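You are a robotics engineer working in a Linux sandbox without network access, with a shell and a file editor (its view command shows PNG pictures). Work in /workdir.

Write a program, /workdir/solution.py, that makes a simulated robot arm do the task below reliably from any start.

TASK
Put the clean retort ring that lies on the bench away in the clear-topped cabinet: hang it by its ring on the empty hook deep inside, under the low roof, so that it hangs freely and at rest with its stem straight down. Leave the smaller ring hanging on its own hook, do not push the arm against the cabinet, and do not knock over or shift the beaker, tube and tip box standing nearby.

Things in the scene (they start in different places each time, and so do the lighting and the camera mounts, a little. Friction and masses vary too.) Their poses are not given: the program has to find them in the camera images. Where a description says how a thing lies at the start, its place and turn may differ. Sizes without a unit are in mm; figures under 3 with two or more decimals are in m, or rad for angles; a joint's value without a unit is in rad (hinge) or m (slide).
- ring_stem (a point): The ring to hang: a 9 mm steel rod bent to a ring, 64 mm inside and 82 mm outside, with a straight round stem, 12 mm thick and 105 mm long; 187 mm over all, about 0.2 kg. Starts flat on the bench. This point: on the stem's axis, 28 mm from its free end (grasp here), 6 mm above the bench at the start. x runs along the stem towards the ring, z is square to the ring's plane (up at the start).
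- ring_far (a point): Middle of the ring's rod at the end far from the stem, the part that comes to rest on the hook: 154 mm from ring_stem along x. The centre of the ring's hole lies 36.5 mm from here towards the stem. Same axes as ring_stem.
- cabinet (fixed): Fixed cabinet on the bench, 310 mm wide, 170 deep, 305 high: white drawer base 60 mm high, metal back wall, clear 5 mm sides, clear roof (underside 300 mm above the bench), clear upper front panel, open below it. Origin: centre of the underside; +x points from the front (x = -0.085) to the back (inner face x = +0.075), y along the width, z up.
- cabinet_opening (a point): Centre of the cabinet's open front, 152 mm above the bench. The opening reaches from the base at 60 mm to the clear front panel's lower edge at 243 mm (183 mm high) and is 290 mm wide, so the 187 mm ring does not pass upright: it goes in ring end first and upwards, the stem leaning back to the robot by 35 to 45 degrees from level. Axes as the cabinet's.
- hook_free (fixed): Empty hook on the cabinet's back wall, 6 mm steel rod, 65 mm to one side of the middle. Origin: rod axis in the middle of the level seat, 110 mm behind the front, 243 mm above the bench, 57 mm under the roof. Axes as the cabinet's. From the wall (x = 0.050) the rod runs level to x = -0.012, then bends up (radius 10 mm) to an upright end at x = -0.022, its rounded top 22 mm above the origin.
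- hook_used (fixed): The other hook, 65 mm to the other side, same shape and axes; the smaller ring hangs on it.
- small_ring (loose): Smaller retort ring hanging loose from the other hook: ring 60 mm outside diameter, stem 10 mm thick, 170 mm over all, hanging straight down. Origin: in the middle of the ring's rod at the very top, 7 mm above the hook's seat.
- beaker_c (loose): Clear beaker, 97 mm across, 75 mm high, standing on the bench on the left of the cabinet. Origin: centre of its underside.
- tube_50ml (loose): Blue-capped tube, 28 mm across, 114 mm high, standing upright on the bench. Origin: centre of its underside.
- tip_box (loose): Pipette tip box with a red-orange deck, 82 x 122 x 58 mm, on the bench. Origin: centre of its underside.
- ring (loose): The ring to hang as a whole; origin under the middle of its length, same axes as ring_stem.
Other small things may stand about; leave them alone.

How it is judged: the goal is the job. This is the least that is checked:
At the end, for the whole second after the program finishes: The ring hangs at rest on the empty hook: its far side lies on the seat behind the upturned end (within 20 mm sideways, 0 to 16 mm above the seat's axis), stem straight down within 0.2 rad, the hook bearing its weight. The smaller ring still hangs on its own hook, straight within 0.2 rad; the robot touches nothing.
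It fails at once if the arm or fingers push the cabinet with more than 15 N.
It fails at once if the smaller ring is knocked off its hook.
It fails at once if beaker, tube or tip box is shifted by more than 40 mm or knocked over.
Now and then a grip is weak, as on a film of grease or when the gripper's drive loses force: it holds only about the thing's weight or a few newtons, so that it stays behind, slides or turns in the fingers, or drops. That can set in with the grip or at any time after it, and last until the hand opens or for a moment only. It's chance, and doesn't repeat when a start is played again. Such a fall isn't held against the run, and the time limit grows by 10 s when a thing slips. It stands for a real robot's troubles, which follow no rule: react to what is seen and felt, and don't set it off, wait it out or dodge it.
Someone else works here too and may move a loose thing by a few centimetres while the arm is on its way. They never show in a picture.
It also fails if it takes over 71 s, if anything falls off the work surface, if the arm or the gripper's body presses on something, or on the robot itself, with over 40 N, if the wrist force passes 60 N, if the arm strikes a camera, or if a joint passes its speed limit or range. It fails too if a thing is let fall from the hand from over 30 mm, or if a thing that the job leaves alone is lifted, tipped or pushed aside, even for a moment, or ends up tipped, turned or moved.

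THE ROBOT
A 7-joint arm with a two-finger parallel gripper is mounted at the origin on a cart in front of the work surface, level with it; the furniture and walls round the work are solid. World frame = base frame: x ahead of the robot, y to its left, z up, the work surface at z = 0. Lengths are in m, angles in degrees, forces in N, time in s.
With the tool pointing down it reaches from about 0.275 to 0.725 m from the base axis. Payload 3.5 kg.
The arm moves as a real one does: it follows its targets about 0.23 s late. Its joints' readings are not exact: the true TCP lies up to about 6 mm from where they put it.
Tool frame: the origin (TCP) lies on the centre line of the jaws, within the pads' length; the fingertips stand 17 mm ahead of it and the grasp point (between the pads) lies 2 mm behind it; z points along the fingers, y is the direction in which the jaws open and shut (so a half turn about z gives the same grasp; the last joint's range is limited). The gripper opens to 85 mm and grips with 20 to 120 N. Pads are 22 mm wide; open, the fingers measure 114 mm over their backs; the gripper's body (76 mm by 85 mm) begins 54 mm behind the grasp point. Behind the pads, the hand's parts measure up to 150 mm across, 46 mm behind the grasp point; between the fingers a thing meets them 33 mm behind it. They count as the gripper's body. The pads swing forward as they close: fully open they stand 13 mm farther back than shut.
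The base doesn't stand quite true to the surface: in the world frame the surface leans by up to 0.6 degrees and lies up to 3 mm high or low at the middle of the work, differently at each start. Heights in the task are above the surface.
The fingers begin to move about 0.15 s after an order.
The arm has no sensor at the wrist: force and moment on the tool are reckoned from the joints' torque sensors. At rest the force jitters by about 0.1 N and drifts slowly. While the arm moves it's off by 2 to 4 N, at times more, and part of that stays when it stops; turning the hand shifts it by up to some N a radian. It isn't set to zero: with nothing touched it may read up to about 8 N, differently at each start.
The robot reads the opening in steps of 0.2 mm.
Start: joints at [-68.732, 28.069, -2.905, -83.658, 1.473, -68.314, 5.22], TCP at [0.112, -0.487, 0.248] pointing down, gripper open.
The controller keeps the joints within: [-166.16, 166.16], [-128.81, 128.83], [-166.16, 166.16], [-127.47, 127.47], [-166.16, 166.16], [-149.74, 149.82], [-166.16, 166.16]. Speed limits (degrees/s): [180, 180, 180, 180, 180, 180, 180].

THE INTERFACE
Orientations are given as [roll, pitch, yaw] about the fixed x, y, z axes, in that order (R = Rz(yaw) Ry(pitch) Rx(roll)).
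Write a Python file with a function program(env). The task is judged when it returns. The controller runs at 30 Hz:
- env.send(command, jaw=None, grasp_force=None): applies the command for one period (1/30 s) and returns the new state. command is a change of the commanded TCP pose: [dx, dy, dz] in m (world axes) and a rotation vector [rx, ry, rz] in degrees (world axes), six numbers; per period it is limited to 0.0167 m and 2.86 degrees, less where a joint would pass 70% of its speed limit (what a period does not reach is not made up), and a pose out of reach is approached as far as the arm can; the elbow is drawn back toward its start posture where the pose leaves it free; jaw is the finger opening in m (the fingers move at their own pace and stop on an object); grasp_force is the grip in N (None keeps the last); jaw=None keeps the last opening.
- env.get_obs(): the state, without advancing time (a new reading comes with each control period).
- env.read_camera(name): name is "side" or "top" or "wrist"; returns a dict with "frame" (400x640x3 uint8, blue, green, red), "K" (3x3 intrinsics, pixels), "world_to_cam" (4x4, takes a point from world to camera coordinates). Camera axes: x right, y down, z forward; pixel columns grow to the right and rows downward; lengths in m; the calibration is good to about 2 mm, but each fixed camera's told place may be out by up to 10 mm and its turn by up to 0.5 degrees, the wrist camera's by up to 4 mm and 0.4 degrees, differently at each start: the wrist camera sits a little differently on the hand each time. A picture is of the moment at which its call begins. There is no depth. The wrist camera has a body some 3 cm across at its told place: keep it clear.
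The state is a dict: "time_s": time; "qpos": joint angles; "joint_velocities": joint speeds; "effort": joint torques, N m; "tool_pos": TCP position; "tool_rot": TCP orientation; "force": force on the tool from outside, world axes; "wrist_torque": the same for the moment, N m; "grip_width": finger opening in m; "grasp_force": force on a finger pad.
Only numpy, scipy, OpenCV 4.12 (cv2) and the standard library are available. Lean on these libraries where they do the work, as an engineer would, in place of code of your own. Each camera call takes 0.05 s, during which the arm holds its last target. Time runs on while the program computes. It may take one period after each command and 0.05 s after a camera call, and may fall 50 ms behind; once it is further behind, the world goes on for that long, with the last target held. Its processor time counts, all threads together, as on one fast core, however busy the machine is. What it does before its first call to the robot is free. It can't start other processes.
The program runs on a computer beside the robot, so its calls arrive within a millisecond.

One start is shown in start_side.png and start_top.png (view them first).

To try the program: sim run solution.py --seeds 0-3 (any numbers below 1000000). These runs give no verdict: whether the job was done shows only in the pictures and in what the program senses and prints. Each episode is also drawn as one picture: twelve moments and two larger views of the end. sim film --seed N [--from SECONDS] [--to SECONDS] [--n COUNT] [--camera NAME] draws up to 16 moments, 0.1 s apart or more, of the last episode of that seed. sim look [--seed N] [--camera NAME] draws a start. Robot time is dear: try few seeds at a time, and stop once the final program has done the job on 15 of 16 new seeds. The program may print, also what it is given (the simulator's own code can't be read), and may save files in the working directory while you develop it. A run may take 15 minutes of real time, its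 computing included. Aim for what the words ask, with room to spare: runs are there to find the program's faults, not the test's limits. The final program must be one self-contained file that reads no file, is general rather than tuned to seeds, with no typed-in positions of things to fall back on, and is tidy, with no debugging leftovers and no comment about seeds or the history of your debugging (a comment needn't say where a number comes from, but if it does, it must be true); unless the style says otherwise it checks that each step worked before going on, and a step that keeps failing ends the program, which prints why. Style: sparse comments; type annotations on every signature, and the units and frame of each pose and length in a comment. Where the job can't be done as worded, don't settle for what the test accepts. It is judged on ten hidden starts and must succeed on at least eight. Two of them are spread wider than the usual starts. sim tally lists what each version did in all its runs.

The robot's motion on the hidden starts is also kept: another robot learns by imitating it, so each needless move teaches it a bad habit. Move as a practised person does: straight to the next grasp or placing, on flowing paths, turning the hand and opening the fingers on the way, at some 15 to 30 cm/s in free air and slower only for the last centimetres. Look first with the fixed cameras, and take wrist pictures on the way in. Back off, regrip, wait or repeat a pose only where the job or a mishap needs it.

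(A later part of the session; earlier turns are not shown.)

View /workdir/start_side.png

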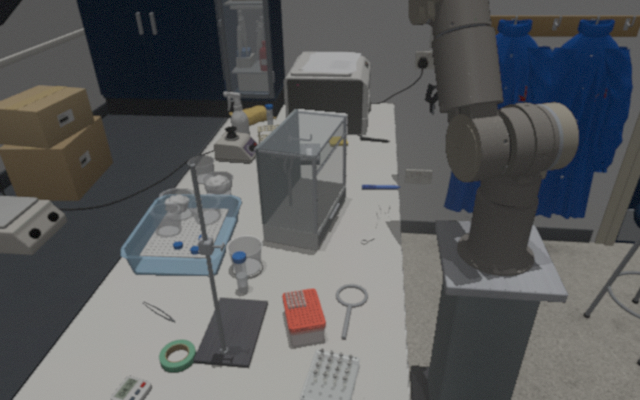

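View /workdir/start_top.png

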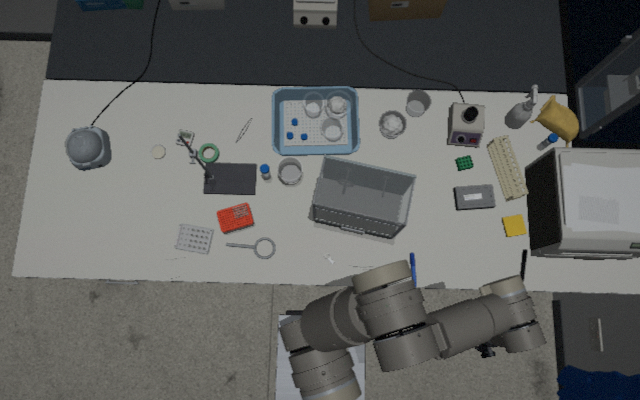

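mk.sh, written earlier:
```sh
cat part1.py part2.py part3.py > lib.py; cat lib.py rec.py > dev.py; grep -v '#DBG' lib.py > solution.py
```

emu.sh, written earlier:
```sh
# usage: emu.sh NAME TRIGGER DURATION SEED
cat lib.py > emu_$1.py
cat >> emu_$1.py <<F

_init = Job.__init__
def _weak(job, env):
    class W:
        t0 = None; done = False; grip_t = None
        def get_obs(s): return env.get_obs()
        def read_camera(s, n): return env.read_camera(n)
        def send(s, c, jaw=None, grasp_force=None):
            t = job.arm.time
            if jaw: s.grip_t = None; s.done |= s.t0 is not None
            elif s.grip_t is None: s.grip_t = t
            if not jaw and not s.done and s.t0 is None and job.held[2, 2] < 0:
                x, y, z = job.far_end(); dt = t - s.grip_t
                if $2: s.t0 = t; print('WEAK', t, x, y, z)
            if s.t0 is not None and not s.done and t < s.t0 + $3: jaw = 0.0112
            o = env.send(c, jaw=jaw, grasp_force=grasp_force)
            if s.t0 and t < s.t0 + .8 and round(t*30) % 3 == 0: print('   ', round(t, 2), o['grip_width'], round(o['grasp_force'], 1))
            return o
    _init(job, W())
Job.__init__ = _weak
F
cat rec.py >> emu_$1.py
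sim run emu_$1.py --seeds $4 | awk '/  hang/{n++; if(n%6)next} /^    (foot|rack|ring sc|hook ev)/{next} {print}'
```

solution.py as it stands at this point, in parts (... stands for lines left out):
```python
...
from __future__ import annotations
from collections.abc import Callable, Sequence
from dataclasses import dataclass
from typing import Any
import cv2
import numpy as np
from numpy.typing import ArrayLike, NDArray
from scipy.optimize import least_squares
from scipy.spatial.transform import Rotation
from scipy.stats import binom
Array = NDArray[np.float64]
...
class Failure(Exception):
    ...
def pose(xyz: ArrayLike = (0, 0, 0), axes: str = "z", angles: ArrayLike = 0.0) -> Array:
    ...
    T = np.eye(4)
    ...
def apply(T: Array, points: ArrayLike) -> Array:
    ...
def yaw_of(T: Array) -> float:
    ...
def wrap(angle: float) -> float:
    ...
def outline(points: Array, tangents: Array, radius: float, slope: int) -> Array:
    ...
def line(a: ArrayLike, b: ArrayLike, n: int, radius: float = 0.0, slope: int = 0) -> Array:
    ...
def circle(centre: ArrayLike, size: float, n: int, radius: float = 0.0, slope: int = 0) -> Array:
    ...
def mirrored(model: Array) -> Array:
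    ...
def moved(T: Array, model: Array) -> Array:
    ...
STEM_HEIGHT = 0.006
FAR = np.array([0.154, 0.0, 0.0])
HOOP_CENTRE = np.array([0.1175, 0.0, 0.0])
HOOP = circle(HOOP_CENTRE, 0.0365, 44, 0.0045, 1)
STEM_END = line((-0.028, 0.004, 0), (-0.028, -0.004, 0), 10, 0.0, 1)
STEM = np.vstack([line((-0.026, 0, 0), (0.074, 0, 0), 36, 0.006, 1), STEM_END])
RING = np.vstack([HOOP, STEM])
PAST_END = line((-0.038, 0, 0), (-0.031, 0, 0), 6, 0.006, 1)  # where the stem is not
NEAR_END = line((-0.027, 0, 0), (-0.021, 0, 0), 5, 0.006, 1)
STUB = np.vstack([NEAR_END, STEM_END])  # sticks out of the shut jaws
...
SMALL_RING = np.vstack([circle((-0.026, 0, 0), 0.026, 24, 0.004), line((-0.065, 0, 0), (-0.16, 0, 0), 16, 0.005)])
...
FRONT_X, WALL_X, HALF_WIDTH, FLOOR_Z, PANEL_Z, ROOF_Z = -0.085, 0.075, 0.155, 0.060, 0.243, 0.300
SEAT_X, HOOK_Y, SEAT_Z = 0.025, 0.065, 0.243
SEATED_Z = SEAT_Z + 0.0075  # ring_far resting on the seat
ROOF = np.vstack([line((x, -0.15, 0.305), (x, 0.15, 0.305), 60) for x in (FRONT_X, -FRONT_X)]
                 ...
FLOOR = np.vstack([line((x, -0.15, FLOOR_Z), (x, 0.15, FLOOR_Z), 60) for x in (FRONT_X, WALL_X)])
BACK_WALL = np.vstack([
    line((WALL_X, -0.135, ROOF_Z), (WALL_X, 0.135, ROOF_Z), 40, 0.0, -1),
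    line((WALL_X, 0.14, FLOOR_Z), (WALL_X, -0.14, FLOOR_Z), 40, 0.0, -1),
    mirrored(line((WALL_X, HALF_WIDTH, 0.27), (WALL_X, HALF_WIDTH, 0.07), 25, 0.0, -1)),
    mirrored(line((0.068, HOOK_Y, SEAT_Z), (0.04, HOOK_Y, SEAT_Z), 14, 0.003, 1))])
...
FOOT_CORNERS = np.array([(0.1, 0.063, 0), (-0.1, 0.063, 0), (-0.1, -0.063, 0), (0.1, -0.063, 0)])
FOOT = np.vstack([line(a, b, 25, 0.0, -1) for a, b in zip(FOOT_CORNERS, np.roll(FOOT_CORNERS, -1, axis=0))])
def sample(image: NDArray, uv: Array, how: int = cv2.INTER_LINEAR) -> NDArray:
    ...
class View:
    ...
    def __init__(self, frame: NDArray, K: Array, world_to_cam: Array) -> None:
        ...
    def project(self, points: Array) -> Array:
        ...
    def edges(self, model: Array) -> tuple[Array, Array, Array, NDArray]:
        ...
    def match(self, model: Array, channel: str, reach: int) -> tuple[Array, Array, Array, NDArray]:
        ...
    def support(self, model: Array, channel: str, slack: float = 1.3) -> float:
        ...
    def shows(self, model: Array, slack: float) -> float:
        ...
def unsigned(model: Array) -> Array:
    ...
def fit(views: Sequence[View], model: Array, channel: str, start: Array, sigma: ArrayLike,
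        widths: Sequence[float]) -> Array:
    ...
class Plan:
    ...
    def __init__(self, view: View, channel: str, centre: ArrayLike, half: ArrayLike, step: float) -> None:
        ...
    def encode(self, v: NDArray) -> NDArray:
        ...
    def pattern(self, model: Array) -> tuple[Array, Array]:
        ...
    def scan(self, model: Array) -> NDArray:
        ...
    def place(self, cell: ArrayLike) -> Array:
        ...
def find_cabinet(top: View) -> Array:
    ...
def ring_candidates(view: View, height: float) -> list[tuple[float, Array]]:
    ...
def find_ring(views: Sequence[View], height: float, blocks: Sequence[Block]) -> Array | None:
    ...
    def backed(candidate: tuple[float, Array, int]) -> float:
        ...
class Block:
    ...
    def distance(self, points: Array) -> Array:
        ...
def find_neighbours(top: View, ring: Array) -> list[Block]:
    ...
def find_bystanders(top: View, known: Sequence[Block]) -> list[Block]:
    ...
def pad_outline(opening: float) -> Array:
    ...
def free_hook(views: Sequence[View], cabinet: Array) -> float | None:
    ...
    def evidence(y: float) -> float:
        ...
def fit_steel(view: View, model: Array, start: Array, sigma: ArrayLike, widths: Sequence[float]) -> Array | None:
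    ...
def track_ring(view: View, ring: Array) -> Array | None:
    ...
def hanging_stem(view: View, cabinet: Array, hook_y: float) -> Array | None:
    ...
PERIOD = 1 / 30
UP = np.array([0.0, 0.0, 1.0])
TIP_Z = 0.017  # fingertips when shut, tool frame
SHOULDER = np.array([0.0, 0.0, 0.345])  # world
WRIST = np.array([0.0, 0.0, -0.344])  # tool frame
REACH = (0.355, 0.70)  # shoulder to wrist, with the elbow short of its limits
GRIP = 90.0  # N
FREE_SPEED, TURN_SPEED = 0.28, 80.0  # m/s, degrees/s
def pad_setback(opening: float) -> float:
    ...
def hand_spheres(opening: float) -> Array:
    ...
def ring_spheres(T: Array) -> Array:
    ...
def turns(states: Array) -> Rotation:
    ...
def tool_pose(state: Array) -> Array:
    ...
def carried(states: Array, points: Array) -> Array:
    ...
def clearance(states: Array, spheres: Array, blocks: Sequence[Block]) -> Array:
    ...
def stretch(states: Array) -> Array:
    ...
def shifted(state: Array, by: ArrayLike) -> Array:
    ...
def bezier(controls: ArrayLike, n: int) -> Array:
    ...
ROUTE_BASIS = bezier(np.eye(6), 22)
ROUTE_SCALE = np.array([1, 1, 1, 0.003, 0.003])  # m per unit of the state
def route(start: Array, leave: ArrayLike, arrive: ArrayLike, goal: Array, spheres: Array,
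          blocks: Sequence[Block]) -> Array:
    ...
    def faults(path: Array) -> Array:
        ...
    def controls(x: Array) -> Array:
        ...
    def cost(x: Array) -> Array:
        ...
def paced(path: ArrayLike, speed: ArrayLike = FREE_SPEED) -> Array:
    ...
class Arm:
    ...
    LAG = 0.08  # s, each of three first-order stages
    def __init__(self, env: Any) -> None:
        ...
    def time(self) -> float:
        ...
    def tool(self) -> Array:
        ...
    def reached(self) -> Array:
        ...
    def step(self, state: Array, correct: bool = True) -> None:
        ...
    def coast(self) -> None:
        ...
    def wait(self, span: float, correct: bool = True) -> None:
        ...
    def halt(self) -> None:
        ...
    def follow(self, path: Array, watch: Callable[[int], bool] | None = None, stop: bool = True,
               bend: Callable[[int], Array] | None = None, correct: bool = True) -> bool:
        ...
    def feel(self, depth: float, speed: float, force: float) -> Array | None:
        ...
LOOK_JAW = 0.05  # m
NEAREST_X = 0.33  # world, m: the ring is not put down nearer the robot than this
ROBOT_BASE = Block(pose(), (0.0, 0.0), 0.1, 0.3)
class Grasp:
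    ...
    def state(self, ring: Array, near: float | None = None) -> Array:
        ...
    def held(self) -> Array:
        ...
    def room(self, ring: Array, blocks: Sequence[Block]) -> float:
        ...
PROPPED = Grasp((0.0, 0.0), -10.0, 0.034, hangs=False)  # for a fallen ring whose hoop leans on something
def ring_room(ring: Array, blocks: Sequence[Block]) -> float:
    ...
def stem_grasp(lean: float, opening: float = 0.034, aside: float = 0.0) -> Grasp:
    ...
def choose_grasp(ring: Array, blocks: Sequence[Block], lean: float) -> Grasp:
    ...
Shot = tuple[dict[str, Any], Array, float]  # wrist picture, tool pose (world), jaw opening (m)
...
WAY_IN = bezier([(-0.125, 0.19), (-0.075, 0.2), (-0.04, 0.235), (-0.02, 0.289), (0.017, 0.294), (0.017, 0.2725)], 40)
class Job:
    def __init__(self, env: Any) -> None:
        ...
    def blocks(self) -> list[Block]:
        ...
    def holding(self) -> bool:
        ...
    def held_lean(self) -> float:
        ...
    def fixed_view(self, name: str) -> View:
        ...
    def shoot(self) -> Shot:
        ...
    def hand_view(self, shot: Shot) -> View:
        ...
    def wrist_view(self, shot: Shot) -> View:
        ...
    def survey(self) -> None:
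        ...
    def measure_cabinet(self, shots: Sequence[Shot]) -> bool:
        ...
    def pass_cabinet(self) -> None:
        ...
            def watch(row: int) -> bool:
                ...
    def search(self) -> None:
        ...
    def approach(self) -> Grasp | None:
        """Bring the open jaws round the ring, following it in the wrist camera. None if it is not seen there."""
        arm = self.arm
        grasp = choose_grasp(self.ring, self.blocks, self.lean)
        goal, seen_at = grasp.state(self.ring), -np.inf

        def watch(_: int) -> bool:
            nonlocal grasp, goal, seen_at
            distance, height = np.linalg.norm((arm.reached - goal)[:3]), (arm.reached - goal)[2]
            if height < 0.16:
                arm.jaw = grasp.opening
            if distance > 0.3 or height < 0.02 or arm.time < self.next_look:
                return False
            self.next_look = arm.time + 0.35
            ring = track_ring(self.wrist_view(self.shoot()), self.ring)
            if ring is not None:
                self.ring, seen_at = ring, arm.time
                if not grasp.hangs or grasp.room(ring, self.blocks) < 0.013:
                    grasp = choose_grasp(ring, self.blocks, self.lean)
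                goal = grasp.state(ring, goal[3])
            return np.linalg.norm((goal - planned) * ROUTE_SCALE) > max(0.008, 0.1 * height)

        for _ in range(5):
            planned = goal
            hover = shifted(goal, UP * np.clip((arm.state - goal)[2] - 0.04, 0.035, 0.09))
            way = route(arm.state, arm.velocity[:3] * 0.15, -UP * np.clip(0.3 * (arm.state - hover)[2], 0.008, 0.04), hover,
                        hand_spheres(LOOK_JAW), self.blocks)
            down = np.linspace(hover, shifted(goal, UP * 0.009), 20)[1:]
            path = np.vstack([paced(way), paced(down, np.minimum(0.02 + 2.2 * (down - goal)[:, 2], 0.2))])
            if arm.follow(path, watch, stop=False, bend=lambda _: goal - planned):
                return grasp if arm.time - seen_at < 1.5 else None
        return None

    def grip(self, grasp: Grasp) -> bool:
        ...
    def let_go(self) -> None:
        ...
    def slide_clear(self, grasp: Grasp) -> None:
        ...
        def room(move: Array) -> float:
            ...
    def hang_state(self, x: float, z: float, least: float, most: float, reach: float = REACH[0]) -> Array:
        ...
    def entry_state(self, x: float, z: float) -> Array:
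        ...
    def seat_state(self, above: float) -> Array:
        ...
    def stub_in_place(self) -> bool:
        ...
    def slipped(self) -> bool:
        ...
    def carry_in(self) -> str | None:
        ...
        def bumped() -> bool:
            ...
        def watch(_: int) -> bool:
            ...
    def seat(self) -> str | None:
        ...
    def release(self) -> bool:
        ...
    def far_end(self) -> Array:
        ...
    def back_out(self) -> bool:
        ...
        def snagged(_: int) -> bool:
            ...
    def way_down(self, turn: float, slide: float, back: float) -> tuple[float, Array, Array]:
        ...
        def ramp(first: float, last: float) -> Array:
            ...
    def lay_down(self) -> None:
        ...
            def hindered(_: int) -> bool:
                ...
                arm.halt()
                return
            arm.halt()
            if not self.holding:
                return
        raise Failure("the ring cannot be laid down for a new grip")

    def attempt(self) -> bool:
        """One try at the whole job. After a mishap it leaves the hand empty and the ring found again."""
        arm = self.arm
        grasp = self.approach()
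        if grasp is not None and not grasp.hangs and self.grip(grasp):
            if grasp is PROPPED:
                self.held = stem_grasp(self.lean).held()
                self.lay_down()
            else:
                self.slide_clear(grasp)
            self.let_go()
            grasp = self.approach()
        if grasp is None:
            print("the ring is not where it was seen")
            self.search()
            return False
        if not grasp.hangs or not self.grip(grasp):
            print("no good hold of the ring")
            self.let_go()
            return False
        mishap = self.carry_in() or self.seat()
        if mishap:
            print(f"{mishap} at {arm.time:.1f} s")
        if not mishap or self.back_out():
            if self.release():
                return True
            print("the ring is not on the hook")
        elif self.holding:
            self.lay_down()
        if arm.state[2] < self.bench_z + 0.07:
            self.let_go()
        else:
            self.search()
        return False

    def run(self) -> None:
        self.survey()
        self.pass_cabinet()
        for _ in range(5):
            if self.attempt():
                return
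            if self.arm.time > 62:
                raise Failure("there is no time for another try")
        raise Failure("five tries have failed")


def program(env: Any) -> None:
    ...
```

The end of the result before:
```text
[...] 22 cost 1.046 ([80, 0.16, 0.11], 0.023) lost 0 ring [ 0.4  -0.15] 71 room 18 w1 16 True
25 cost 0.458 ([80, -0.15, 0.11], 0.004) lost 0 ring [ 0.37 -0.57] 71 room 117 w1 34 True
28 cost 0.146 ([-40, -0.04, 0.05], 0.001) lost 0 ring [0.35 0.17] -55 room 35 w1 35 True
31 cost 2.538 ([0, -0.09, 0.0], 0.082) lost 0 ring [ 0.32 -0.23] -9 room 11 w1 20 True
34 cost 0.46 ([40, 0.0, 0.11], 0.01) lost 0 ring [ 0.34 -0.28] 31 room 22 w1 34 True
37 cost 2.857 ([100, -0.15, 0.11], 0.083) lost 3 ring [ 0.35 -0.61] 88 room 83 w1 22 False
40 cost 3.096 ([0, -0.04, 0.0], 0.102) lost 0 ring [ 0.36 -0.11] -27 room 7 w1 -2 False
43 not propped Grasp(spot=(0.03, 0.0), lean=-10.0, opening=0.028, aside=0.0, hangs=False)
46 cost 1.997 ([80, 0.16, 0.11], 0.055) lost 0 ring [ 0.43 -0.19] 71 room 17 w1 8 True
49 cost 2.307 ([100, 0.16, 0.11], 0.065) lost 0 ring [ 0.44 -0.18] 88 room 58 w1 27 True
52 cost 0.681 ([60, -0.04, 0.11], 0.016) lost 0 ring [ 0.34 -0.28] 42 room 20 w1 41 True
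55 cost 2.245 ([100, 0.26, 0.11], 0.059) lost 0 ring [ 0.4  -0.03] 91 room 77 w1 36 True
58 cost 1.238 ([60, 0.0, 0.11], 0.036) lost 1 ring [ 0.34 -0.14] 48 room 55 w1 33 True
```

```bash
cd /workdir && sh emu.sh b "x > -0.05 and abs(y) < .1" 99 20 > b.log & sh emu.sh e "x > -0.11 and abs(y) < .1" 0.3 8 > e.log & wait; cd /workdir; grep -v track b.log e.log | cut -d: -f2-
```

```text
seed 20: ran (48.72 s, 2.27 s of it while the program computed)
  peaks (forces smoothed over 0.04 s; joint_speed as a share of its limit): {'wrist_N': 30.51, 'joint_speed': 0.4}; upsets: ['ring was moved 26 mm at 4.4 s']
  printed:
    mount [-0.0003 -0.0011 -0.004 ] cab [ 0.5578 -0.2346  0.0055] -6.7 [0.84 0.84 0.84]
    touch 7.48 [ 0.     -0.     -0.0024] Grasp(spot=(-0.004632453294296773, 0.0), lean=15.63245329429677, opening=0.034, aside=0, hangs=True) [  22.   45.   11.  -98.    9.  -44. -121.]
    grip 0.007968 88.72366433031857 [ 12.0048 -10.2868  -0.0138]
    held [0.0008 0.     0.    ]
    WEAK 14.2333 -0.04804688454777556 0.06360422807089929 0.23751751940171062
        14.3 0.007968 88.2
    the ring slipped in the jaws at 14.4 s
        14.4 0.011122 15.3
        14.5 0.011288 12.5
        14.6 0.011288 12.0
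        14.7 0.011288 2.5
    GONE 14.7333
        14.8 0.011122 0.0
        14.9 0.009794 0.0
        15.0 0.000166 0.0
    search 15.4333 None
    search 17.4333 (array([ 0.3636, -0.1561,  0.0034]), -8.000000000000025)
    touch 21.24 [0.0002 0.0001 0.0037] Grasp(spot=(0.0, 0.0), lean=-10.0, opening=0.034, aside=0.0, hangs=False) [  -9.   41.  -10. -118.   34.  -14.  139.]
    grip 0.008964 90.32960990443826 [13.2909 -9.9653 10.3167]
    lay 21.7417 3.135 ([80, 0.16, 0.11], 0.093)
    no good hold of the ring
    touch 31.79 [0.0003 0.0002 0.0021] Grasp(spot=(np.float64(0.1175), 0.0365), lean=10.0, opening=0.028, aside=0.0, hangs=False) [  18.   48.  -13. -107.    1.  -30.  115.]
    grip 0.005478 87.55531885457458 [12.0911 -2.4201  6.1405]
    touch 36.36 [ 0.0002  0.0003 -0.0019] Grasp(spot=(-0.004632453294296773, 0.0), lean=15.63245329429677, opening=0.034, aside=0, hangs=True) [  16.   50.  -19. -113.   -0.  -24.  110.]
    grip 0.007968 88.9354694299891 [10.6568 -1.3942  2.4403]
    held [0.0016 0.     0.    ]
    seat 42.39 -0.0037868862984364645 -25.02866207682687 [  -5.   25.  -14. -113.   29.  -20.  145.]
      hang 45.34 [0.0352 0.0657 0.2507] [306.9986 275.8957]
      hang 46.24 [0.0296 0.066  0.2506] [306.2151 272.0885]
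    the ring hangs at rest on its hook
    saved 66530
seed 20 drawn, picture: /workdir/pics/film_33_20.png
1 run
seed 8: ran (29.2 s, 1.05 s of it while the program computed)
  peaks (forces smoothed over 0.04 s; joint_speed as a share of its limit): {'wrist_N': 24.71, 'joint_speed': 0.61}; upsets: ['ring was moved 16 mm at 4.9 s']
  printed:
    mount [-0.0013 -0.0027 -0.0033] cab [ 0.6097 -0.1474  0.005 ] -6.2 [0.92 0.92 0.92]
    touch 6.94 [ 0.      0.0001 -0.0028] Grasp(spot=(-0.003000000000000001, 0.0), lean=14.0, opening=0.046, aside=0.012, hangs=True) [  44.   48.    2. -103.  -29.  -35.  120.]
    grip 0.007968 87.53931999206543 [ 2.0869 -1.7695  3.6741]
    held [-0.0008  0.      0.    ]
    WEAK 10.5583 -0.10926167905214032 0.06759823693492203 0.19523572902783407
        10.59 0.007968 87.7
        10.69 0.009462 48.8
    the ring slipped in the jaws at 10.7 s
        10.79 0.011288 12.5
        10.89 0.011288 11.3
        10.99 0.010126 26.7
        11.09 0.006474 88.3
        11.19 0.006474 88.3
        11.29 0.006474 88.3
    lay 11.7583 0.08 ([80, 0.0, 0.0], 0.0)
    GONE 13.4917
    search 14.3917 (array([ 0.3676, -0.1954,  0.0042]), 74.0)
    touch 16.92 [0.     0.     0.0004] Grasp(spot=(-0.003000000000000001, 0.0), lean=14.0, opening=0.034, aside=0, hangs=True) [   4.   50.  -18. -111.    0.  -22.   98.]
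    grip 0.007968 89.3697302787411 [-0.1173  1.8104  7.9576]
    held [-0.0006  0.      0.    ]
    seat 23.30 -0.005920102059072679 -29.520343737347552 [  13.   31.  -19. -111.   35.  -12.  153.]
      hang 26.18 [0.0291 0.0667 0.2506] [307.5484 269.1073]
      hang 27.08 [0.0239 0.0661 0.2505] [307.1459 266.2316]
    the ring hangs at rest on its hook
    saved 26642
seed 8 drawn, picture: /workdir/pics/film_32_8.png
1 run
```

```bash
cd /workdir && python3 - <<'E'
s=open('part3.py').read()
a=s.index("    def attempt("); b=s.index("        mishap = self.carry_in()")
s=s[:a]+'''    def attempt(self) -> bool:
        """One grasp of the ring. Unless that hangs it, the hand is left empty and the ring found again."""
        arm = self.arm
        grasp = self.approach()
        if grasp is None:
            print("the ring is not where it was seen")
            self.search()
            return False
        gripped = self.grip(grasp)
        if not (gripped and grasp.hangs):
            if not gripped:
                print("no good hold of the ring")
            elif grasp is PROPPED:
                self.held = stem_grasp(self.lean).held()
                self.lay_down()
            else:
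                self.slide_clear(grasp)
            self.let_go()
            return False
'''+s[b:]
s=s.replace('''        for _ in range(5):
            if self.attempt():''','''        for _ in range(6):
            if self.attempt():''').replace("five tries have failed","six grasps have failed")
open('part3.py','w').write(s)
E
sh mk.sh; sed -n '/^# -* grasps/,$p' solution.py; awk 'length>120{print FILENAME": "FNR": "length}' solution.py; python3 -m pyflakes solution.py; wc -l solution.py
```

```text
# ---------------------------------------------------------------- grasps

LOOK_JAW = 0.05  # m
NEAREST_X = 0.33  # world, m: the ring is not put down nearer the robot than this
ROBOT_BASE = Block(pose(), (0.0, 0.0), 0.1, 0.3)


@dataclass
class Grasp:
    """Fingertip grasp of the lying ring. The hand leans towards the hoop with the camera on the other side,
    so that it stays nearly upright, within the elbow's reach and off the front panel as the hoop is raised.
    """
    spot: tuple[float, float]  # ring frame, m
    lean: float  # degrees
    opening: float  # m
    aside: float = 0.0  # m along the ring's y; the jaws draw the ring over by this much as they shut
    hangs: bool = True  # False: good only for sliding the ring into the clear

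    def state(self, ring: Array, near: float | None = None) -> Array:
        """Hand state for a ring pose, with the heading in the last joint's range and, if given, near another."""
        place = apply(ring, (self.spot[0], self.spot[1] + self.aside, 0))
        middle = np.degrees(np.arctan2(place[1], place[0])) - 15
        if near is not None:
            middle = np.clip(near, middle - 10, middle + 10)
        state = np.r_[place, middle + wrap(yaw_of(ring) + 180 - middle), self.lean]
        lean = np.radians(self.lean)
        depth = TIP_Z - (STEM_HEIGHT - 0.001 - 0.011 * np.sin(lean)) / np.cos(lean)
        return shifted(state, -depth * tool_pose(state)[:3, 2])

    def held(self) -> Array:
        """Pose of the ring in the tool frame once the jaws are shut."""
        return np.linalg.inv(tool_pose(self.state(pose()))) @ pose((0, self.aside, 0))

    def room(self, ring: Array, blocks: Sequence[Block]) -> float:
        """Least gap (m) between the blocks and the hand on its way down."""
        descent = np.array([shifted(self.state(ring), UP * z) for z in (0, 0.02, 0.05, 0.1)])
        return float(clearance(descent, hand_spheres(self.opening), blocks).min())


PROPPED = Grasp((0.0, 0.0), -10.0, 0.034, hangs=False)  # for a fallen ring whose hoop leans on something


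def ring_room(ring: Array, blocks: Sequence[Block]) -> float:
    """Least gap (m) between the ring and the blocks."""
    spheres = ring_spheres(ring)
    return float(min((block.distance(spheres[:, :3]) - spheres[:, 3]).min() for block in blocks))


def stem_grasp(lean: float, opening: float = 0.034, aside: float = 0.0) -> Grasp:
    """Grasp with the pads over ring_stem; the more the hand leans, the nearer the free end, to clear the panel."""
    return Grasp((0.011 - 0.001 * lean, 0.0), lean, opening, aside)


def choose_grasp(ring: Array, blocks: Sequence[Block], lean: float) -> Grasp:
    """The plainest grasp that leaves the hand room; lean: the least the cabinet's nearness calls for."""
    room = ring_room(ring, blocks)
    if room < -0.012 and PROPPED.room(ring, blocks) > 0.008:
        return PROPPED
    if room > -0.004:
        options = [stem_grasp(tilt, *jaws) for jaws in ((0.034, 0), (0.034, 0.006), (0.034, -0.006), (0.046, 0.012), (0.046, -0.012))
                   for tilt in (lean, 19.0)]
        rooms = []
        for grasp in options:
            rooms.append(grasp.room(ring, blocks))
            if rooms[-1] > 0.013:
                return grasp
        if max(rooms) > 0.008:
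            return options[int(np.argmax(rooms))]
    spots = [(0.0, 0.0), (0.03, 0.0), (0.06, 0.0), (HOOP_CENTRE[0], 0.0365), (HOOP_CENTRE[0], -0.0365)]
    helpers = [Grasp(spot, tilt, 0.028, hangs=False) for spot in spots for tilt in (10.0, -10.0)]
    rooms = [min(grasp.room(ring, blocks), 0.02) for grasp in helpers]
    if max(rooms) < 0.002:
        raise Failure("there is no room to take hold of the ring")
    return helpers[int(np.argmax(rooms))]


# ---------------------------------------------------------------- the job

Shot = tuple[dict[str, Any], Array, float]  # wrist picture, tool pose (world), jaw opening (m)

# Way of ring_far (cabinet x, z in m): under the front panel, up and over the hook's end, down behind it.
WAY_IN = bezier([(-0.125, 0.19), (-0.075, 0.2), (-0.04, 0.235), (-0.02, 0.289), (0.017, 0.294), (0.017, 0.2725)], 40)


class Job:
    def __init__(self, env: Any) -> None:
        self.env, self.arm = env, Arm(env)
        self.mount = np.eye(4)  # corrects the wrist camera's told place, tool frame
        self.cabinet, self.ring, self.held = np.eye(4), np.eye(4), np.eye(4)  # world, world, tool frame
        self.neighbours: list[Block] = []
        self.hook_y = 0.0  # cabinet frame, m
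        self.bench_z = 0.0  # world, m
        self.lean = 15.0  # degrees
        self.grip_width, self.next_look = 0.0, 0.0  # m, s
        self.doubts = 0
        self.free_force = np.zeros(3)  # what the arm reads with nothing touched: world, N

    @property
    def blocks(self) -> list[Block]:
        return [ROBOT_BASE, Block(self.cabinet, (-FRONT_X, HALF_WIDTH), 0.0, 0.305), *self.neighbours]

    @property
    def holding(self) -> bool:
        return 0.003 < self.arm.obs["grip_width"] < 0.015

    @property
    def held_lean(self) -> float:
        """Degrees by which the fingers lean towards the held ring's hoop."""
        return float(np.degrees(np.arcsin(-self.held[2, 0])))

    # ------------------------------------------------------------ looking

    def fixed_view(self, name: str) -> View:
        picture = self.env.read_camera(name)
        return View(picture["frame"], picture["K"], picture["world_to_cam"])

    def shoot(self) -> Shot:
        obs = self.env.get_obs()
        return self.env.read_camera("wrist"), pose(obs["tool_pos"], "xyz", obs["tool_rot"]), obs["grip_width"]

    def hand_view(self, shot: Shot) -> View:
        """Wrist picture that takes points in the tool frame."""
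        picture, tool, _ = shot
        return View(picture["frame"], picture["K"], picture["world_to_cam"] @ tool @ self.mount)

    def wrist_view(self, shot: Shot) -> View:
        """Wrist picture that takes points in the world frame, with the fingers masked out."""
        view, h = self.hand_view(shot), shot[2] / 2
        finger = [(0.012, h - 0.001, 0.018), (0.012, h + 0.009, 0.018), (-0.012, h - 0.001, 0.018), (-0.012, h - 0.001, -0.025),
                  (0.012, h + 0.016, 0.002), (0.016, h + 0.036, -0.037), (0.016, 0.075, -0.08), (0.012, h + 0.01, -0.06)]
        link = [(0.021, h + 0.002, -0.03), (0.021, h + 0.02, -0.03), (0.021, 0.007, -0.085), (0.021, 0.06, -0.085)]
        palm = [(x, y, z) for x in (-0.02, 0.021) for y, z in ((0.0, -0.06), (0.04, -0.06), (0.04, -0.085), (0.0, -0.085))]
        for part in (finger, link, palm):
            for side in (1, -1):
                hull = cv2.convexHull(view.project(np.multiply(part, (1, side, 1))).astype(np.int32))
                cv2.fillConvexPoly(view.mask, hull, 0)
        view.T = view.T @ np.linalg.inv(shot[1])
        return view

    def survey(self) -> None:
        """Rough places of everything from the fixed cameras."""
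        top, side = self.fixed_view("top"), self.fixed_view("side")
        self.cabinet = fit([top], BACK_WALL, "light", find_cabinet(top), (0.01, 0.01, 1e-4, 1e-4, 1e-4, 0.05), (2, 1.5, 1, 1))
        ring = find_ring([top, side], STEM_HEIGHT, self.blocks)
        if ring is None:
            raise Failure("the ring is not to be seen on the bench")
        self.ring, self.neighbours = ring, find_neighbours(top, ring)
        self.neighbours += find_bystanders(top, self.blocks)

    def measure_cabinet(self, shots: Sequence[Shot]) -> bool:
        """Calibrate the wrist camera on the finger pads, then place the cabinet and tell its hooks apart."""
        picture, tool, opening = shots[-1]
        pads = View(np.mean([shot[0]["frame"] for shot in shots], axis=0), picture["K"], picture["world_to_cam"] @ tool)
        mount = fit([pads], pad_outline(opening), "black", pose(), np.repeat([0.004, 1e-4], 3), (10, 8, 6, 4, 3, 2, 1.5, 1, 1))
        if pads.support(moved(mount, pad_outline(opening)), "black") > 0.5:
            self.mount = mount
        views = [self.wrist_view(shot) for shot in shots]
        self.arm.coast()
        sigma = (0.02, 0.02, 0.01, 0.01, 0.01, 0.05)
        fits = []
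        for dx in (-0.02, -0.005, 0.01):
            rough = fit(views[2:], BACK_WALL, "light", self.cabinet @ pose((dx, 0, 0)), sigma, (16, 12, 10, 8, 6, 4, 3))
            T = fit(views, BACK_WALL, "light", rough, sigma, (3, 2, 1.5, 1))
            fits.append((np.mean([view.support(moved(T, BACK_WALL), "light", 1.5) for view in views[1:]]), T))
            self.arm.coast()
        support, cabinet = max(fits, key=lambda f: f[0])
        if support < 0.6:
            return False
        hook_y = free_hook(views[1:], cabinet)
        self.arm.coast()
        if hook_y is None:
            return False
        # The top camera is out by about as much for the other things as for the cabinet.
        error = pose((cabinet - self.cabinet)[:3, 3] * (1, 1, 0))
        for block in self.neighbours:
            block.T = error @ block.T
        self.cabinet, self.hook_y, self.ring = cabinet, hook_y, error @ self.ring
        self.lean = float(np.interp(np.linalg.norm(apply(cabinet, (0, hook_y, 0))[:2]), (0.55, 0.61), (19, 14)))
        return True

    def pass_cabinet(self) -> None:
        """Swing past above the cabinet's front on the way to the ring, taking three pictures of it."""
        arm = self.arm
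        arm.jaw = LOOK_JAW
        for speed in (0.22, 0.08):
            first, last = (np.r_[apply(self.cabinet, (-0.15, y, 0.42)), yaw_of(self.cabinet), 38] for y in (-0.05, 0.1))
            way = route(arm.state, (0, 0, 0), self.cabinet[:3, 1] * 0.06, first, hand_spheres(LOOK_JAW), self.blocks)
            shots: list[Shot] = []

            def watch(row: int) -> bool:
                if row >= len(way) and (arm.state - first)[:3] @ self.cabinet[:3, 1] > 0.035 * len(shots):
                    shots.append(self.shoot())
                return len(shots) == 3

            arm.follow(np.vstack([paced(way), paced(np.linspace(first, last, 10)[1:], speed)]), watch, stop=False)
            if self.measure_cabinet(shots):
                return
            arm.wait(0.2)
        raise Failure("the wrist camera cannot make out the cabinet and its hooks")

    def search(self) -> None:
        """Find a ring that has been let go: from just above, else with the hand out of the cameras' way."""
        arm = self.arm
        arm.jaw = LOOK_JAW
        aside = np.r_[apply(self.cabinet, (-0.2, -0.1, 0.4)), yaw_of(self.cabinet) - 90, 0]
        for goal in (shifted(arm.state, UP * max(0.16 - arm.state[2], 0.01)), aside):
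            arm.follow(paced(route(arm.state, 0.02 * UP, (0, 0, 0), goal, hand_spheres(LOOK_JAW), self.blocks)))
            arm.wait(0.2)
            views = [self.fixed_view("top"), self.fixed_view("side"), self.wrist_view(self.shoot())]
            ring = find_ring(views, self.bench_z + STEM_HEIGHT, self.blocks)
            if ring is not None:
                self.ring = ring
                return
        raise Failure("the ring is lost: it does not lie anywhere on the open bench")

    # ------------------------------------------------------------ picking up

    def approach(self) -> Grasp | None:
        """Bring the open jaws round the ring, following it in the wrist camera. None if it is not seen there."""
        arm = self.arm
        grasp = choose_grasp(self.ring, self.blocks, self.lean)
        goal, seen_at = grasp.state(self.ring), -np.inf

        def watch(_: int) -> bool:
            nonlocal grasp, goal, seen_at
            distance, height = np.linalg.norm((arm.reached - goal)[:3]), (arm.reached - goal)[2]
            if height < 0.16:
                arm.jaw = grasp.opening
            if distance > 0.3 or height < 0.02 or arm.time < self.next_look:
                return False
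            self.next_look = arm.time + 0.35
            ring = track_ring(self.wrist_view(self.shoot()), self.ring)
            if ring is not None:
                self.ring, seen_at = ring, arm.time
                if not grasp.hangs or grasp.room(ring, self.blocks) < 0.013:
                    grasp = choose_grasp(ring, self.blocks, self.lean)
                goal = grasp.state(ring, goal[3])
            return np.linalg.norm((goal - planned) * ROUTE_SCALE) > max(0.008, 0.1 * height)

        for _ in range(5):
            planned = goal
            hover = shifted(goal, UP * np.clip((arm.state - goal)[2] - 0.04, 0.035, 0.09))
            way = route(arm.state, arm.velocity[:3] * 0.15, -UP * np.clip(0.3 * (arm.state - hover)[2], 0.008, 0.04), hover,
                        hand_spheres(LOOK_JAW), self.blocks)
            down = np.linspace(hover, shifted(goal, UP * 0.009), 20)[1:]
            path = np.vstack([paced(way), paced(down, np.minimum(0.02 + 2.2 * (down - goal)[:, 2], 0.2))])
            if arm.follow(path, watch, stop=False, bend=lambda _: goal - planned):
                return grasp if arm.time - seen_at < 1.5 else None
        return None

    def grip(self, grasp: Grasp) -> bool:
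        """Feel for the bench and shut the jaws just above it."""
        arm = self.arm
        touch = arm.feel(0.022, 0.014, 3.0)
        if touch is None:
            return False
        self.bench_z = self.ring[2, 3] - STEM_HEIGHT + (touch - grasp.state(self.ring))[2] + 0.001
        self.ring[2, 3] = self.bench_z + STEM_HEIGHT
        arm.jaw, arm.grip = 0.0, GRIP
        arm.step(shifted(touch, UP * (0.0012 + pad_setback(grasp.opening))), correct=False)
        arm.wait(0.3 + 7 * (grasp.opening - 0.012), correct=False)
        self.grip_width = arm.obs["grip_width"]
        if not self.holding or arm.obs["grasp_force"] < 0.5 * GRIP:
            return False
        if grasp.hangs:
            held = fit_steel(self.hand_view(self.shoot()), STUB, grasp.held(), (0.004, 1e-4, 1e-4, 1e-4, 1e-4, 1e-4), (8, 5, 3, 2, 1))
            if held is None or np.linalg.norm((held - grasp.held())[:3, 3]) > 0.007:
                return False
            self.held, self.ring = held, self.ring @ pose((0, grasp.aside, 0))
        return True

    def let_go(self) -> None:
        """Open the jaws at the bench and rise clear of the ring."""
        arm = self.arm
        arm.jaw = 0.028
        arm.wait(0.25, correct=False)
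        arm.follow(paced(np.linspace(arm.state, shifted(arm.state, UP * 0.07), 8), 0.15), stop=False)

    def slide_clear(self, grasp: Grasp) -> None:
        """Slide the gripped ring the shortest way to where its stem can be grasped."""
        arm, final = self.arm, stem_grasp(self.lean)
        spheres = np.vstack([hand_spheres(grasp.opening), ring_spheres(grasp.held())])
        least = min(clearance(arm.state[None], spheres, self.blocks).min() - 0.002, 0.008)
        spare_x = max(min(self.ring[0, 3], apply(self.ring, FAR)[0]) - NEAREST_X, 0.005)

        def room(move: Array) -> float:
            way, ring = np.linspace(arm.state, shifted(arm.state, move), 6), pose(move) @ self.ring
            if move[0] < -spare_x or clearance(way, spheres, self.blocks).min() < least:
                return 0.0
            return min(final.room(ring, self.blocks), ring_room(ring, self.blocks) + 0.008)

        for distance in (0.025, 0.04, 0.06, 0.09):
            move = max((distance * pose(angles=angle)[:3, 0] for angle in range(0, 360, 20)), key=room)
            if room(move) > (0.022 if distance < 0.09 else 0.013):
                start, rest = shifted(arm.state, UP * 0.002), arm.obs["force"][:2]
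                if not arm.follow(paced(np.linspace(start, shifted(start, move), 10), 0.08),
                                  lambda _: np.linalg.norm(arm.obs["force"][:2] - rest) > 12):
                    arm.halt()
                self.ring = pose((arm.state - start)[:3]) @ self.ring
                return
        raise Failure("the ring is hemmed in and cannot be slid clear")

    # ------------------------------------------------------------ hanging

    def hang_state(self, x: float, z: float, least: float, most: float, reach: float = REACH[0]) -> Array:
        """Hand state with ring_far at (x, z) over the free hook (cabinet frame, m) and the stem as steep,
        between two pitches (degrees from level), as leaves the wrist a distance (m) from the shoulder.
        """
        pitches = np.linspace(most, least, 20)
        states = np.c_[np.zeros((20, 3)), np.full(20, yaw_of(self.cabinet) - 180), self.held_lean - pitches]
        states[:, :3] = apply(self.cabinet, (x, self.hook_y, z)) - carried(states, apply(self.held, FAR)[None])[:, 0]
        reaches = np.maximum.accumulate(stretch(states))
        return np.array([np.interp(reach, reaches, column) for column in states.T])

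    def entry_state(self, x: float, z: float) -> Array:
        """Hand state for ring_far at (x, z) on the way in (cabinet frame, m)."""
        return self.hang_state(x, z, np.interp(x, (-0.12, -0.02), (12, 35)), 40)

    def seat_state(self, above: float) -> Array:
        """Hand state with the hoop a height (m) above its seat, and the stem as steep as can be."""
        return self.hang_state(WAY_IN[-1, 0], SEATED_Z + above, 33, 52, REACH[0] + 0.015)

    def stub_in_place(self) -> bool:
        """Whether the stem's free end sticks out of the jaws much as it did when gripped."""
        view = self.hand_view(self.shoot())
        return min(view.shows(moved(self.held, part), 2.6) for part in (STEM_END, STUB)) > 0.4

    def slipped(self) -> bool:
        """Whether the ring has moved in the jaws: felt in their opening, or seen at the stem's free end."""
        arm = self.arm
        if abs(arm.obs["grip_width"] - self.grip_width) > 0.00025:
            return True
        if arm.time >= self.next_look:
            # Against some backgrounds the stem's end is lost for a moment.
            self.doubts = 0 if self.stub_in_place() else self.doubts + 1
            self.next_look = arm.time + (0.2 if self.doubts else 0.7)
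        return self.doubts >= 3

    def carry_in(self) -> str | None:
        """Lift the ring, turn it to the cabinet and take its hoop in over the hook's end. Names a mishap, if any."""
        arm = self.arm
        way_in = np.array([self.entry_state(x, z) for x, z in WAY_IN])
        spheres = np.vstack([hand_spheres(0.012), ring_spheres(self.held)])
        lift = np.linspace(arm.state, shifted(arm.state, UP * 0.045), 8)
        onward = (way_in[2] - way_in[0])[:3]
        way = route(lift[-1], 0.04 * UP, 0.03 * onward / np.linalg.norm(onward), way_in[0], spheres, self.blocks)
        slowing = np.minimum(FREE_SPEED, 0.13 + 1.5 * np.linalg.norm((way - way[-1])[:, :3], axis=1))
        path = np.vstack([paced(lift, np.linspace(0.08, 0.2, 8)), paced(way, slowing)[1:],
                          paced(way_in, np.linspace(0.13, 0.04, len(way_in)))[1:]])
        self.next_look, self.doubts = arm.time + 0.75, 0
        forces: list[Array] = []

        def bumped() -> bool:
            return np.linalg.norm(arm.obs["force"] - self.free_force) > 9

        def watch(_: int) -> bool:
            forces.append(arm.obs["force"])
            self.free_force = np.median(forces[-12:], axis=0)
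            return (len(forces) > 12 and bumped()) or self.slipped()

        if arm.follow(path, watch, stop=False):
            return None
        if not bumped():
            return "the ring slipped in the jaws"
        arm.halt()
        return "the ring bumped into something"

    def seat(self) -> str | None:
        """Lower the hoop onto the hook, steepening the stem so that it has less far to swing. Names a mishap, if any."""
        arm = self.arm
        above = self.seat_state(0.006)
        self.next_look = np.inf
        if not arm.follow(paced(np.linspace(arm.state, above, 10), np.linspace(0.06, 0.025, 10)),
                          lambda _: self.slipped(), stop=False):
            return "the ring slipped in the jaws"
        touch = arm.feel(0.02, 0.016, 2.5)
        if touch is None:
            return "the hook was not felt"
        arm.step(touch, correct=False)
        return None

    def release(self) -> bool:
        """Let the ring swing down, draw back and watch its stem until it is still. False if it does not hang."""
        arm = self.arm
        arm.jaw = LOOK_JAW
        arm.wait(0.35, correct=False)
        # The more upright the hand, the higher it must be for the camera to see the stem past the palm.
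        back = shifted(self.seat_state(-0.004), -0.035 * self.cabinet[:3, 0])
        rise = np.interp(back[4], (-38, -12), (0.01, 0.09))
        arm.follow(paced(bezier([arm.state, back, shifted(back, UP * rise)], 12), 0.15))
        arm.wait(1.0)
        tips: list[Array] = []
        deadline = arm.time + 12
        while arm.time < deadline:
            arm.wait(0.1)
            view = self.wrist_view(self.shoot())
            stem = hanging_stem(view, self.cabinet, self.hook_y)
            if stem is not None:
                tips.append(view.project(apply(stem, STEM_END[:1, :3]))[0])
            elif not tips and arm.time > deadline - 9:
                return False
            if len(tips) >= 6 and np.ptp(tips[-6:], axis=0).max() < 1.0:
                return True
        if len(tips) < 6:
            return False
        raise Failure("the ring hangs on the hook but does not come to rest")

    # ------------------------------------------------------------ mishaps

    def far_end(self) -> Array:
        """Where ring_far would be had it not slipped (cabinet frame, m)."""
        return apply(np.linalg.inv(self.cabinet) @ self.arm.tool @ self.held, FAR)

    def back_out(self) -> bool:
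        """Draw the ring out of the cabinet the way it went in. True if the hook may have caught it after all."""
        arm = self.arm
        x, y, _ = self.far_end()
        if x < FRONT_X - 0.03 or abs(y - self.hook_y) > 0.05:
            return False
        arm.wait(0.3, correct=False)
        x, _, z = self.far_end()
        way = [point for point in WAY_IN[:0:-1] if point[0] < x and point[1] < z + 0.01] + [WAY_IN[0]]
        speeds = np.interp([x] + [wx for wx, _ in way], (-0.07, -0.04), (0.12, 0.04))

        def snagged(_: int) -> bool:
            pull = (arm.obs["force"] - self.free_force) @ self.cabinet[:3, 0]
            return not self.holding or (self.far_end()[0] > -0.02 and pull > 8)

        if arm.follow(paced([arm.state] + [self.entry_state(*point) for point in way], speeds), snagged):
            return False
        arm.halt()
        return x > -0.02

    def way_down(self, turn: float, slide: float, back: float) -> tuple[float, Array, Array]:
        """Shortfall of room (m), path and final ring pose for laying the ring flat on the bench.

        The hand turns (degrees) about the spot where a drooping hoop would rest and draws back (world x, m). Only
        once the stem is shallow does it slide the ring hoop first (m): a steep one would be driven through the jaws.
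        """
        def ramp(first: float, last: float) -> Array:
            return 0.5 - 0.5 * np.cos(np.pi * np.clip((np.linspace(0, 1, 30) - first) / (last - first), 0, 1))

        start, grasp = self.arm.state, stem_grasp(self.held_lean)
        low = grasp.state(pose((0, 0, self.bench_z + STEM_HEIGHT)))[2]
        high = start[2] - low
        shallow = 0.065 if slide > 0 else min(high, 0.065)
        heights = high + (shallow - high) * ramp(0.1, 0.5) + (min(shallow, 0.016) - shallow) * ramp(0.7, 1)
        spans = np.sqrt(np.maximum(FAR[0] ** 2 - heights**2, 0))[:, None]
        headings = start[3] + turn * ramp(0, 0.45)
        forward = -np.c_[np.cos(np.radians(headings)), np.sin(np.radians(headings))]
        slid = slide * (ramp(0.3, 0.9) if slide > 0 else ramp(0, 0.45))
        hoops = start[:2] + spans[0] * forward[0] + slid[:, None] * forward - np.outer(ramp(0, 0.45), (back, 0))
        path = np.c_[hoops - spans * forward, low + heights, headings, start[4] + (grasp.lean - start[4]) * ramp(0.4, 1)]
        ring = tool_pose(path[-1]) @ self.held
        ring[2, 3] = self.bench_z + STEM_HEIGHT
        hand, level = (clearance(path, part, self.blocks) for part in (hand_spheres(0.028), ring_spheres(self.held)))
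        drooped = np.min([block.distance(np.c_[hoops - 0.03 * forward, 0 * slid]) for block in self.blocks], axis=0) - 0.04
        faults = [min(gaps[0], 0.02) - gaps.min() for gaps in (level, drooped, stretch(path) - REACH[0])]
        faults += [5 * (min(hand[0], 0.012) - hand.min()), 0.3 * (0.02 - min(hand[-1], level[-1])),
                   3 * (NEAREST_X - min(ring[0, 3], hoops[-1, 0])),
                   0.002 * abs(grasp.state(ring, headings[-1])[3] - headings[-1])]
        return float(np.maximum(faults, 0).sum()), path, ring

    def lay_down(self) -> None:
        """Lay a ring that has moved in the jaws flat on the nearest clear piece of bench."""
        arm = self.arm
        options = sorted((0.001 * abs(turn) + abs(slide) + back, turn, slide, back) for turn in range(-120, 121, 20)
                         for slide in (-0.15, -0.09, -0.04, 0.0, 0.08, 0.16, 0.26, 0.38) for back in (0.0, 0.05, 0.11))
        for tries in range(3):
            least = np.inf
            for effort, *option in options[tries:]:
                if effort > least:
                    break
                shortfall, way, ring = self.way_down(*option)
                if effort + 30 * shortfall < least:
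                    least, path, self.ring = effort + 30 * shortfall, way, ring
            arm.grip, rest = GRIP / 2, arm.obs["force"]

            def hindered(_: int) -> bool:
                push = arm.obs["force"] - rest
                return not self.holding or max(np.hypot(push[0], push[1]), push[2]) > 15

            if arm.follow(paced(path, np.interp(np.linspace(0, 1, len(path)), (0.7, 1), (0.16, 0.06))), hindered):
                arm.wait(0.15)
                arm.feel(arm.state[2] - self.bench_z - TIP_Z - 0.008, 0.016, 3.0)
                arm.halt()
                return
            arm.halt()
            if not self.holding:
                return
        raise Failure("the ring cannot be laid down for a new grip")

    def attempt(self) -> bool:
        """One grasp of the ring. Unless that hangs it, the hand is left empty and the ring found again."""
        arm = self.arm
        grasp = self.approach()
        if grasp is None:
            print("the ring is not where it was seen")
            self.search()
            return False
        gripped = self.grip(grasp)
        if not (gripped and grasp.hangs):
            if not gripped:
                print("no good hold of the ring")
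            elif grasp is PROPPED:
                self.held = stem_grasp(self.lean).held()
                self.lay_down()
            else:
                self.slide_clear(grasp)
            self.let_go()
            return False
        mishap = self.carry_in() or self.seat()
        if mishap:
            print(f"{mishap} at {arm.time:.1f} s")
        if not mishap or self.back_out():
            if self.release():
                return True
            print("the ring is not on the hook")
        elif self.holding:
            self.lay_down()
        if arm.state[2] < self.bench_z + 0.07:
            self.let_go()
        else:
            self.search()
        return False

    def run(self) -> None:
        self.survey()
        self.pass_cabinet()
        for _ in range(6):
            if self.attempt():
                return
            if self.arm.time > 62:
                raise Failure("there is no time for another try")
        raise Failure("six grasps have failed")


def program(env: Any) -> None:
    try:
        Job(env).run()
        print("the ring hangs at rest on its hook")
    except Failure as reason:
        print(f"giving up: {reason}")
solution.py: 328: 122
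solution.py: 363: 124
solution.py: 410: 129
solution.py: 442: 128
solution.py: 455: 126
solution.py: 679: 133
solution.py: 748: 128
solution.py: 749: 121
solution.py: 751: 123
solution.py: 762: 126
solution.py: 773: 127
solution.py: 862: 124
solution.py: 885: 134
solution.py: 988: 121
solution.py: 1072: 121
solution.py: 1076: 123
1162 solution.py
```

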